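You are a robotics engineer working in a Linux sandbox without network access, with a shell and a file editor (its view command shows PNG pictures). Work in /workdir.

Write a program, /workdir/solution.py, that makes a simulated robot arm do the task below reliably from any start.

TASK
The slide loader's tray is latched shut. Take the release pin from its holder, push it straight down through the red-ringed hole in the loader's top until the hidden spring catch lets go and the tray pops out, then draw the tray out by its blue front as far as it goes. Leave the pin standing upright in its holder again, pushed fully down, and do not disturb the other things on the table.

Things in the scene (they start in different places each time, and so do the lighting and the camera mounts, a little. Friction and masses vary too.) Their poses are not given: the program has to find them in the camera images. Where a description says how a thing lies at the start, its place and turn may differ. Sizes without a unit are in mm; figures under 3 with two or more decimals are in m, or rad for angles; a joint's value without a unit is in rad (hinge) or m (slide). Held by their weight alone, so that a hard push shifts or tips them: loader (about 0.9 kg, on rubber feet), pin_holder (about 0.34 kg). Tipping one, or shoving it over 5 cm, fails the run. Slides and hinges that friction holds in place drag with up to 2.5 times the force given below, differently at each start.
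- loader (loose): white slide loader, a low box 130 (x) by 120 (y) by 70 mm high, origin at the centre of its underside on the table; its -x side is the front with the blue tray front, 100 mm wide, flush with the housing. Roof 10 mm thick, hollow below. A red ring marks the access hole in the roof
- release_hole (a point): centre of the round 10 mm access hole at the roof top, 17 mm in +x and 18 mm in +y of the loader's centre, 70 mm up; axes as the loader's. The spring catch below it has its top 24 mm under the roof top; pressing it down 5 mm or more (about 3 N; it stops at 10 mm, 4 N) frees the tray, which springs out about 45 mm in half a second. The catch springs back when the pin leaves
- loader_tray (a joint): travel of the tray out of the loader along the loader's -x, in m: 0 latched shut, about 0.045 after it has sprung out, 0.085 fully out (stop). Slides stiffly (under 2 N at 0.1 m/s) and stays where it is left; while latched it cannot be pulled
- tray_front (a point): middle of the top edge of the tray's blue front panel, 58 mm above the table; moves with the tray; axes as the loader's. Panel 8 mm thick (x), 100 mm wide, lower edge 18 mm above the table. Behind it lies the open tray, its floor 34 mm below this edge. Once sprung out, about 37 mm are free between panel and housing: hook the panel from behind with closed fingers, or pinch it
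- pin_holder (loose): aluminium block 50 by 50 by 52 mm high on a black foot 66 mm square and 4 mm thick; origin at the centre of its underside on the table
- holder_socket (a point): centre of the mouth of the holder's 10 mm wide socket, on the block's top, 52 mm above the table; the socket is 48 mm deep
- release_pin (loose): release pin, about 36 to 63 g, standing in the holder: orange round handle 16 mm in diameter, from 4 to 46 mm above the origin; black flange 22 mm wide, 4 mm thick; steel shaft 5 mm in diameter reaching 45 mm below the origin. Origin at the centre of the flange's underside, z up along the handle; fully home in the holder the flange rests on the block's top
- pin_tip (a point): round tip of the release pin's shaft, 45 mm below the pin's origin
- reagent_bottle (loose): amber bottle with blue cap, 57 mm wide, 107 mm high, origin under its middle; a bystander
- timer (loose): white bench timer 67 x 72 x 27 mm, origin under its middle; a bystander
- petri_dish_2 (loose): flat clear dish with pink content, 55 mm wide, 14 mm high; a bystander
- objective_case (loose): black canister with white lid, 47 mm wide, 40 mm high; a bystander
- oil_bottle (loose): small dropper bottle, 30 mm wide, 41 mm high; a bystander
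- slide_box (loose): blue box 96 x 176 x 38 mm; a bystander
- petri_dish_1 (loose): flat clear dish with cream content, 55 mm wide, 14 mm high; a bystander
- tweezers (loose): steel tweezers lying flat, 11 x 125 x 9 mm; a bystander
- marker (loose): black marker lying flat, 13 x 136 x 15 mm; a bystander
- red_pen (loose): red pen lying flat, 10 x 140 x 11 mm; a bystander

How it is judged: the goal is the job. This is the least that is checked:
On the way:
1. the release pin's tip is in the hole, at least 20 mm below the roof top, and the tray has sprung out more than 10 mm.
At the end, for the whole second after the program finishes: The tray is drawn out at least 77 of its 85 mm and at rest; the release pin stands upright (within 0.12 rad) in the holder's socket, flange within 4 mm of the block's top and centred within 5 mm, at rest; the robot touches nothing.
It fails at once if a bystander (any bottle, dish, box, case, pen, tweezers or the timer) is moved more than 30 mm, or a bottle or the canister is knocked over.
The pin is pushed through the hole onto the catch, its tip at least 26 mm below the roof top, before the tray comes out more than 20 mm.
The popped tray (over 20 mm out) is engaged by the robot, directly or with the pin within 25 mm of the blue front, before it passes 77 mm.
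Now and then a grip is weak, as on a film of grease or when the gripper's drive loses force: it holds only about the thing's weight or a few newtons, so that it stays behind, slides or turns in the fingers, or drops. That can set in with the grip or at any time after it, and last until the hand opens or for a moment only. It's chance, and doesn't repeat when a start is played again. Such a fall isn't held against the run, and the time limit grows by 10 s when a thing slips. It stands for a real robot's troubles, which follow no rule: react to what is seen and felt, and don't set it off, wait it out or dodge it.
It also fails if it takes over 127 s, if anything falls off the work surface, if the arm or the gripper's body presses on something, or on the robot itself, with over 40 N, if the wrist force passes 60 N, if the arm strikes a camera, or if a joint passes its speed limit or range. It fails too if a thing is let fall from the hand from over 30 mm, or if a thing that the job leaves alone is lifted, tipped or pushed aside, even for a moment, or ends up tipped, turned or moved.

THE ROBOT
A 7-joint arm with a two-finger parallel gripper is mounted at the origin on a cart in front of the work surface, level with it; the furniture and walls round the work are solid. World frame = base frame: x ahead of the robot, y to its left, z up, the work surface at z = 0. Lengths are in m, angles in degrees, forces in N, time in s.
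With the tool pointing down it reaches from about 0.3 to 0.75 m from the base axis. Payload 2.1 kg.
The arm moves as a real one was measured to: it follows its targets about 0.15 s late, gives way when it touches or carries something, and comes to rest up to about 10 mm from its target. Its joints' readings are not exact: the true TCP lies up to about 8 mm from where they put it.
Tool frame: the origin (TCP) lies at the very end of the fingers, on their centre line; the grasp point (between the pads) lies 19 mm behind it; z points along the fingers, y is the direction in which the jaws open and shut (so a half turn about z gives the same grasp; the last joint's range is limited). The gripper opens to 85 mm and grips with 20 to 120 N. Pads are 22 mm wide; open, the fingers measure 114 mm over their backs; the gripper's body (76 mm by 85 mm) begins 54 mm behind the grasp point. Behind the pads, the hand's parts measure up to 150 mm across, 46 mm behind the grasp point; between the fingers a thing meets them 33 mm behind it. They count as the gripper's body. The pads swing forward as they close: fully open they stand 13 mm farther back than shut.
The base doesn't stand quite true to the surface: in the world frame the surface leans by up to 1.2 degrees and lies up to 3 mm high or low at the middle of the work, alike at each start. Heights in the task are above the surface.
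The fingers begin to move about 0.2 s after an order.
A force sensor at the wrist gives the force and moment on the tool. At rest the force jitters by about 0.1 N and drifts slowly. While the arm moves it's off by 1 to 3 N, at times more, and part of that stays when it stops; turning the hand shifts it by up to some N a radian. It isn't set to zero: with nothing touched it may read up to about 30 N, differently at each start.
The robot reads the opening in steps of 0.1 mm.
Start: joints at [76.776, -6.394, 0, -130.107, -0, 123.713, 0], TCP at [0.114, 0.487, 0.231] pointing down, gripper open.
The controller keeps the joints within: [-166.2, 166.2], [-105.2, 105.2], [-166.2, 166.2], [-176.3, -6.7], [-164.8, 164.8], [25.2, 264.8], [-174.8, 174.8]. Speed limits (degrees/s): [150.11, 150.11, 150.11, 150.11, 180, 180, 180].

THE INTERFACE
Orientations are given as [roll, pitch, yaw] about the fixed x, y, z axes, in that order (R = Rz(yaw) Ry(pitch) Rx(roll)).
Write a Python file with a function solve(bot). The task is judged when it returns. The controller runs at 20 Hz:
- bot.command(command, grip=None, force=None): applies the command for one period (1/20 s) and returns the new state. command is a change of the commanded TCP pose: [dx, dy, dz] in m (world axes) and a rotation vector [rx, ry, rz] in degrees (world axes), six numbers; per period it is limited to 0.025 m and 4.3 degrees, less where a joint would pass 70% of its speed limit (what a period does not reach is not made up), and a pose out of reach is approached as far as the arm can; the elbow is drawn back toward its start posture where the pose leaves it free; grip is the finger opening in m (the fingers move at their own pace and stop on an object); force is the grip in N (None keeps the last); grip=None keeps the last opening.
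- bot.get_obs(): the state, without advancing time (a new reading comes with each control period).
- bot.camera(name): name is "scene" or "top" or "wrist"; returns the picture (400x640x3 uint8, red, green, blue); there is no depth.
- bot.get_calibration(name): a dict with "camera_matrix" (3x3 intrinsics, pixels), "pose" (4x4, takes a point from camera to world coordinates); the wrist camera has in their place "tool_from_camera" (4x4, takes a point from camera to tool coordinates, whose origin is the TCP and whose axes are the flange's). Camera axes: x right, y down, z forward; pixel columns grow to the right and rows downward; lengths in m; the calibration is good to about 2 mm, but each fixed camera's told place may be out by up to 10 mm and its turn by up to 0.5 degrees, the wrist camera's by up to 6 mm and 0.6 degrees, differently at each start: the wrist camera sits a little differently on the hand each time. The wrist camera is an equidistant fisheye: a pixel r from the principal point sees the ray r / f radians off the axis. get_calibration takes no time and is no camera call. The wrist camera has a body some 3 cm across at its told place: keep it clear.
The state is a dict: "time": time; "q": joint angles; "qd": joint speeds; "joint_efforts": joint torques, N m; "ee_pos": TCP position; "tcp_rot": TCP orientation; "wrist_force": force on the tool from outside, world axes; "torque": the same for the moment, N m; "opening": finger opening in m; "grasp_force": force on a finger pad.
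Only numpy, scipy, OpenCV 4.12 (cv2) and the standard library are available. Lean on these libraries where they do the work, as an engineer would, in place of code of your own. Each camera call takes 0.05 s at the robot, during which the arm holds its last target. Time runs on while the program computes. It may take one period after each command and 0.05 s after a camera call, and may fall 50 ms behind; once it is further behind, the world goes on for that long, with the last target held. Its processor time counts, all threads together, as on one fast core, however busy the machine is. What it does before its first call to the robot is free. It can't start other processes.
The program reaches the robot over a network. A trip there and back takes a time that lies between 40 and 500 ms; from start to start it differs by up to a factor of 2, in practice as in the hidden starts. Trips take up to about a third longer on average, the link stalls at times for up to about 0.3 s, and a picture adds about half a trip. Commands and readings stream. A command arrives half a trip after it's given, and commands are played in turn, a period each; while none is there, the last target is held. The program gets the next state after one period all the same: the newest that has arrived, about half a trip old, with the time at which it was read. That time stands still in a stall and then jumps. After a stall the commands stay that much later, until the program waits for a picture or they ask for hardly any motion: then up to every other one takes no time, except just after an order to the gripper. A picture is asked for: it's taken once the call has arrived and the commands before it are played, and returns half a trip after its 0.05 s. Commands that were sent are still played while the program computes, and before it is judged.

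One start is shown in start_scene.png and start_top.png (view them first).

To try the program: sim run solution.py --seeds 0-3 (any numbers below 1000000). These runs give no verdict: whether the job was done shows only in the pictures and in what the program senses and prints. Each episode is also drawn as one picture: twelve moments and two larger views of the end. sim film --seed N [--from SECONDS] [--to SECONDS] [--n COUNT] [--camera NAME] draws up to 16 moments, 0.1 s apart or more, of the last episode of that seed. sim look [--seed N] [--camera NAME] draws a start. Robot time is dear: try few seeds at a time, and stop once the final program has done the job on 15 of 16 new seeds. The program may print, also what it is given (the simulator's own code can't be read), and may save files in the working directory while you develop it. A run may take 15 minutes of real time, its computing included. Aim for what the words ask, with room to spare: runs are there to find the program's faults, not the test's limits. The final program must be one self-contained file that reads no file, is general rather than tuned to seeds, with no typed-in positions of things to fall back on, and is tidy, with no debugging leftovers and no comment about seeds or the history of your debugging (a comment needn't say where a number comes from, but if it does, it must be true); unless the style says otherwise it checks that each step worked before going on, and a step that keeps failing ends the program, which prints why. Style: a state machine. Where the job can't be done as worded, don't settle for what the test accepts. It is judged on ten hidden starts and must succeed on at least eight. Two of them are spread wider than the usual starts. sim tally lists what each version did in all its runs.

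View /workdir/start_scene.png

View /workdir/start_top.png

```bash
cd /workdir; ls -la; sim --help; sim run --help; sim look --help; sim film --help; nproc; python3 -c "import cv2,scipy,numpy;print(cv2.__version__,scipy.__version__,numpy.__version__)"
```

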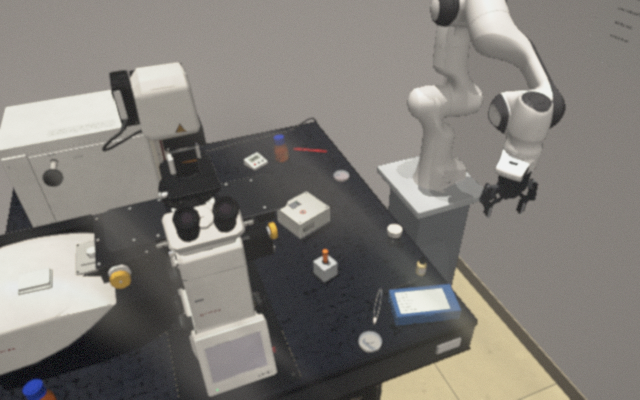

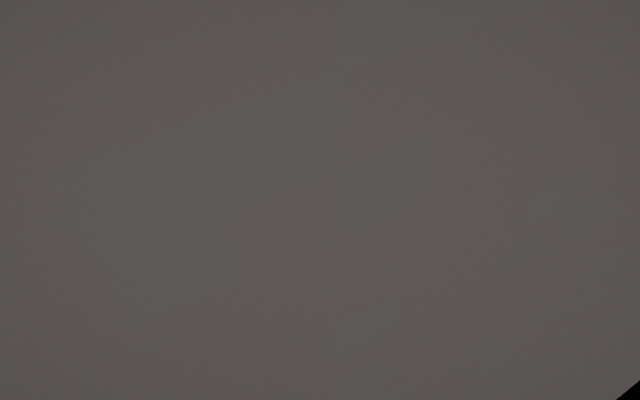

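```text
total 692
drwxr-xr-x  3 agent agent   4096 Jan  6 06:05 .
drwxr-xr-x 23 root  root    4096 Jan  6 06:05 ..
drwxr-xr-x  2 agent agent   4096 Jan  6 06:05 pics
-rw-r--r--  1 agent agent 396839 Jan  1  1970 start_scene.png
-rw-r--r--  1 agent agent 297546 Jan  1  1970 start_top.png
usage: sim [-h] {run,look,film,tally} ...

positional arguments:
  {run,look,film,tally}

options:
  -h, --help            show this help message and exit
usage: sim run [-h] [--seeds SEEDS] [--film] program

positional arguments:
  program

options:
  -h, --help     show this help message and exit
  --seeds SEEDS
  --film
usage: sim look [-h] [--seed SEED] [--camera CAMERA]

options:
  -h, --help       show this help message and exit
  --seed SEED
  --camera CAMERA
usage: sim film [-h] [--seed SEED] [--from START] [--to STOP] [--n N]
                [--camera CAMERA]

options:
  -h, --help       show this help message and exit
  --seed SEED
  --from START
  --to STOP
  --n N
  --camera CAMERA
4
4.12.0 1.16.1 2.3.5
```

```bash
cd /workdir; for s in 0 1 2 3; do for c in scene top wrist; do sim look --seed $s --camera $c; done; done; ls pics; sim tally
```

```text
picture: /workdir/pics/look_1.png
picture: /workdir/pics/look_2.png
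picture: /workdir/pics/look_3.png
picture: /workdir/pics/look_4.png
picture: /workdir/pics/look_5.png
picture: /workdir/pics/look_6.png
picture: /workdir/pics/look_7.png
picture: /workdir/pics/look_8.png
picture: /workdir/pics/look_9.png
picture: /workdir/pics/look_10.png
picture: /workdir/pics/look_11.png
picture: /workdir/pics/look_12.png
look_1.png
look_10.png
look_11.png
look_12.png
look_2.png
look_3.png
look_4.png
look_5.png
look_6.png
look_7.png
look_8.png
look_9.png
no runs yet
```

```bash
cd /workdir; python3 -c "
import cv2,numpy as np
im=[cv2.imread(f'pics/look_{i}.png') for i in range(1,13)]
print(im[0].shape)
cv2.imwrite('m.png',np.vstack([np.hstack(im[3*i:3*i+3]) for i in range(4)]))"
```

View /workdir/m.png

```text
(400, 640, 3)
```

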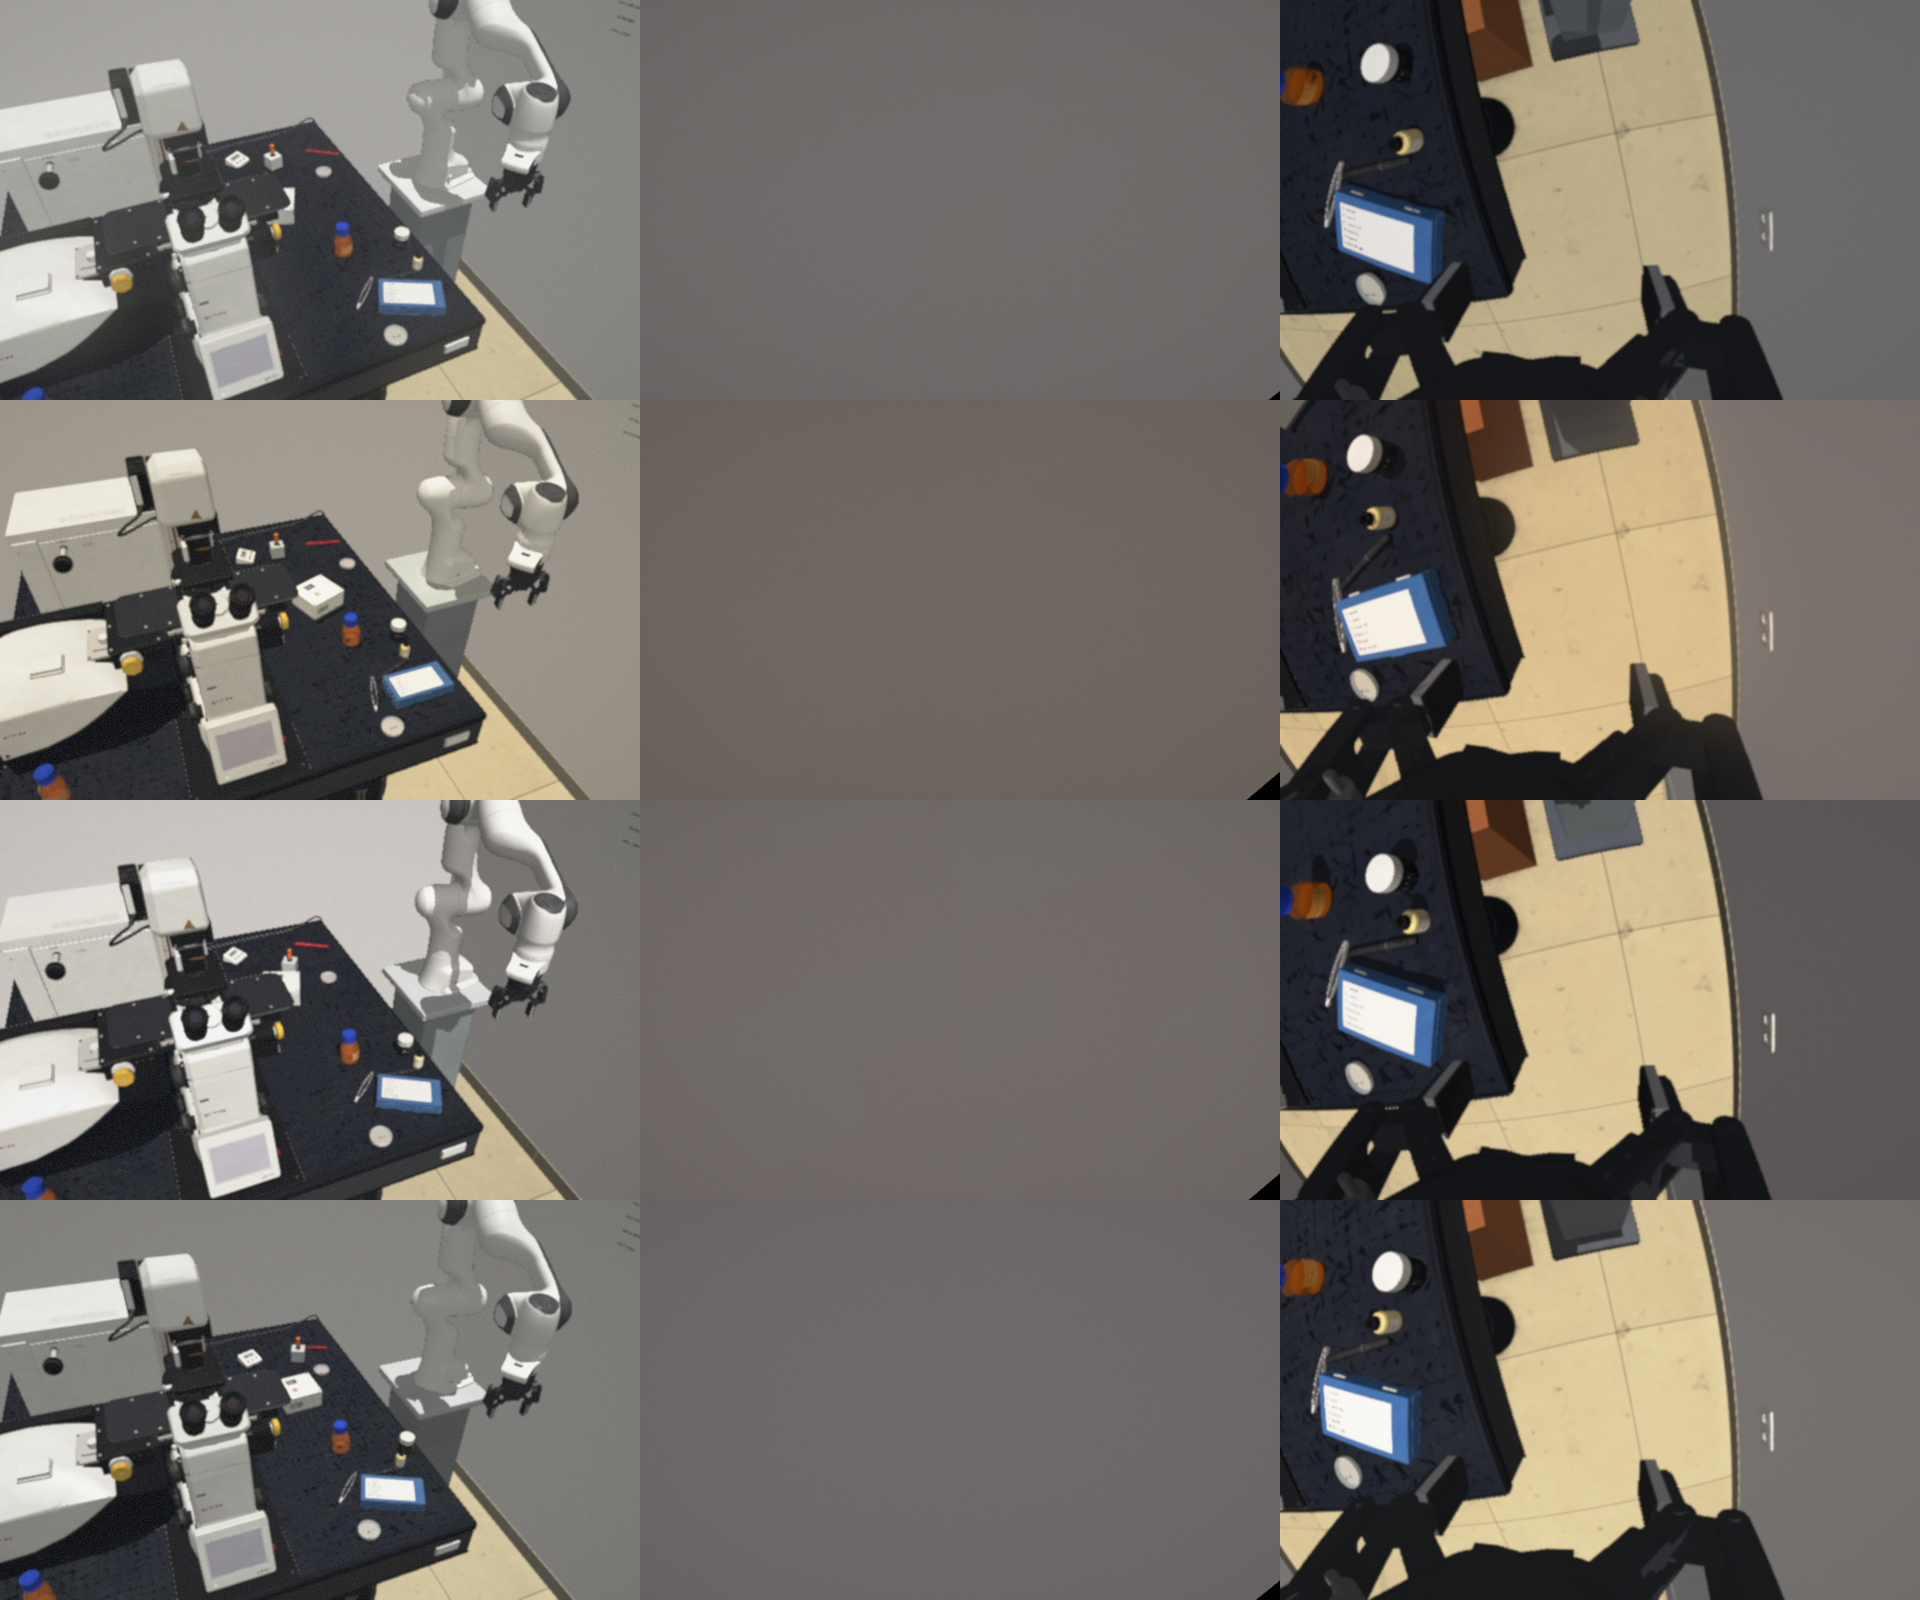

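```bash
cd /workdir; mkdir -p dev data; cat > dev/p0.py <<'E'
import numpy as np, time
np.set_printoptions(precision=4,suppress=True,linewidth=150)
def solve(bot):
    for n in ("scene","top","wrist"):
        print(n,bot.get_calibration(n))
    print(bot.get_obs())
    for i in range(5):
        s=bot.command([0]*6); print(s['time'],time.time(),time.monotonic())
    bot.camera("wrist"); print(bot.get_obs()['time'])
    s=bot.command([0]*6); print(s['time'])
E
sim run dev/p0.py --seeds 0
for s in $(seq 4 23); do sim look --seed $s --camera scene >/dev/null; done
python3 -c "
import cv2,numpy as np
im=[cv2.resize(cv2.imread(f'pics/look_{i}.png')[100:360,180:500],None,fx=1.25,fy=1.25) for i in range(13,33)]
cv2.imwrite('m.png',np.vstack([np.hstack(im[5*i:5*i+5]) for i in range(4)]))"
```

View /workdir/m.png

```text
seed 0: ran (2.17 s)
  peaks (forces smoothed over 0.04 s; joint_speed as a share of its limit): {'wrist_N': 0.04, 'joint_speed': 0.0}
  printed:
    scene {'camera_matrix': array([[488.1239,   0.    , 318.3551],
           [  0.    , 488.1239, 201.3424],
           [  0.    ,   0.    ,   1.    ]]), 'pose': array([[-0.9213,  0.2484, -0.2992,  0.9571],
           [ 0.3888,  0.5674, -0.7259,  1.2291],
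           [-0.0105, -0.7851, -0.6193,  1.0723],
           [ 0.    ,  0.    ,  0.    ,  1.    ]])}
    top {'camera_matrix': array([[540.0778,   0.    , 322.0194],
           [  0.    , 540.0778, 210.2095],
           [  0.    ,   0.    ,   1.    ]]), 'pose': array([[-0.4701, -0.6924,  0.5474, -0.6486],
           [-0.8826,  0.3708, -0.289 ,  0.6807],
           [-0.0029, -0.619 , -0.7854,  1.7302],
           [ 0.    ,  0.    ,  0.    ,  1.    ]])}
    wrist {'camera_matrix': array([[309.7069,   0.    , 315.2176],
           [  0.    , 309.7069, 202.0132],
           [  0.    ,   0.    ,   1.    ]]), 'tool_from_camera': array([[ 0.0001,  0.9535,  0.3015, -0.0781],
           [-1.    ,  0.0003, -0.0005, -0.0228],
           [-0.0006, -0.3015,  0.9535, -0.1439],
           [ 0.    ,  0.    ,  0.    ,  1.    ]])}
    {'time': 0.0, 'q': array([  76.7749,   -6.44  ,    0.0027, -130.1651,    0.    ,  123.7029,    0.0026]), 'qd': array([-0.0921, -0.0613, -0.087 , -0.0066,  0.0396,  0.1546, -0.0151]), 'joint_efforts': array([ -0.0532, -26.9381,  -0.1273,  22.8626,   0.6563,   2.4109,  -0.0116]), 'ee_pos': array([0.1143, 0.4864, 0.2312]), 'tcp_rot': array([179.9997,   0.0221,  76.775 ]), 'wrist_force': array([  3.7639,   7.3184, -12.2638]), 'torque': array([ 0.194 , -0.2396, -0.0855]), 'grasp_force': 0.0, 'opening': 0.085386}
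    0.0 1799215616.6329646 109.866716463
    0.0 1799215616.778639 110.012388983
    0.0167 1799215616.9242215 110.157971304
    0.075 1799215617.0620975 110.295847324
    0.125 1799215617.212137 110.445886833
    0.575
    0.6083
seed 0 drawn, picture: /workdir/pics/film_1_0.png
1 run
```

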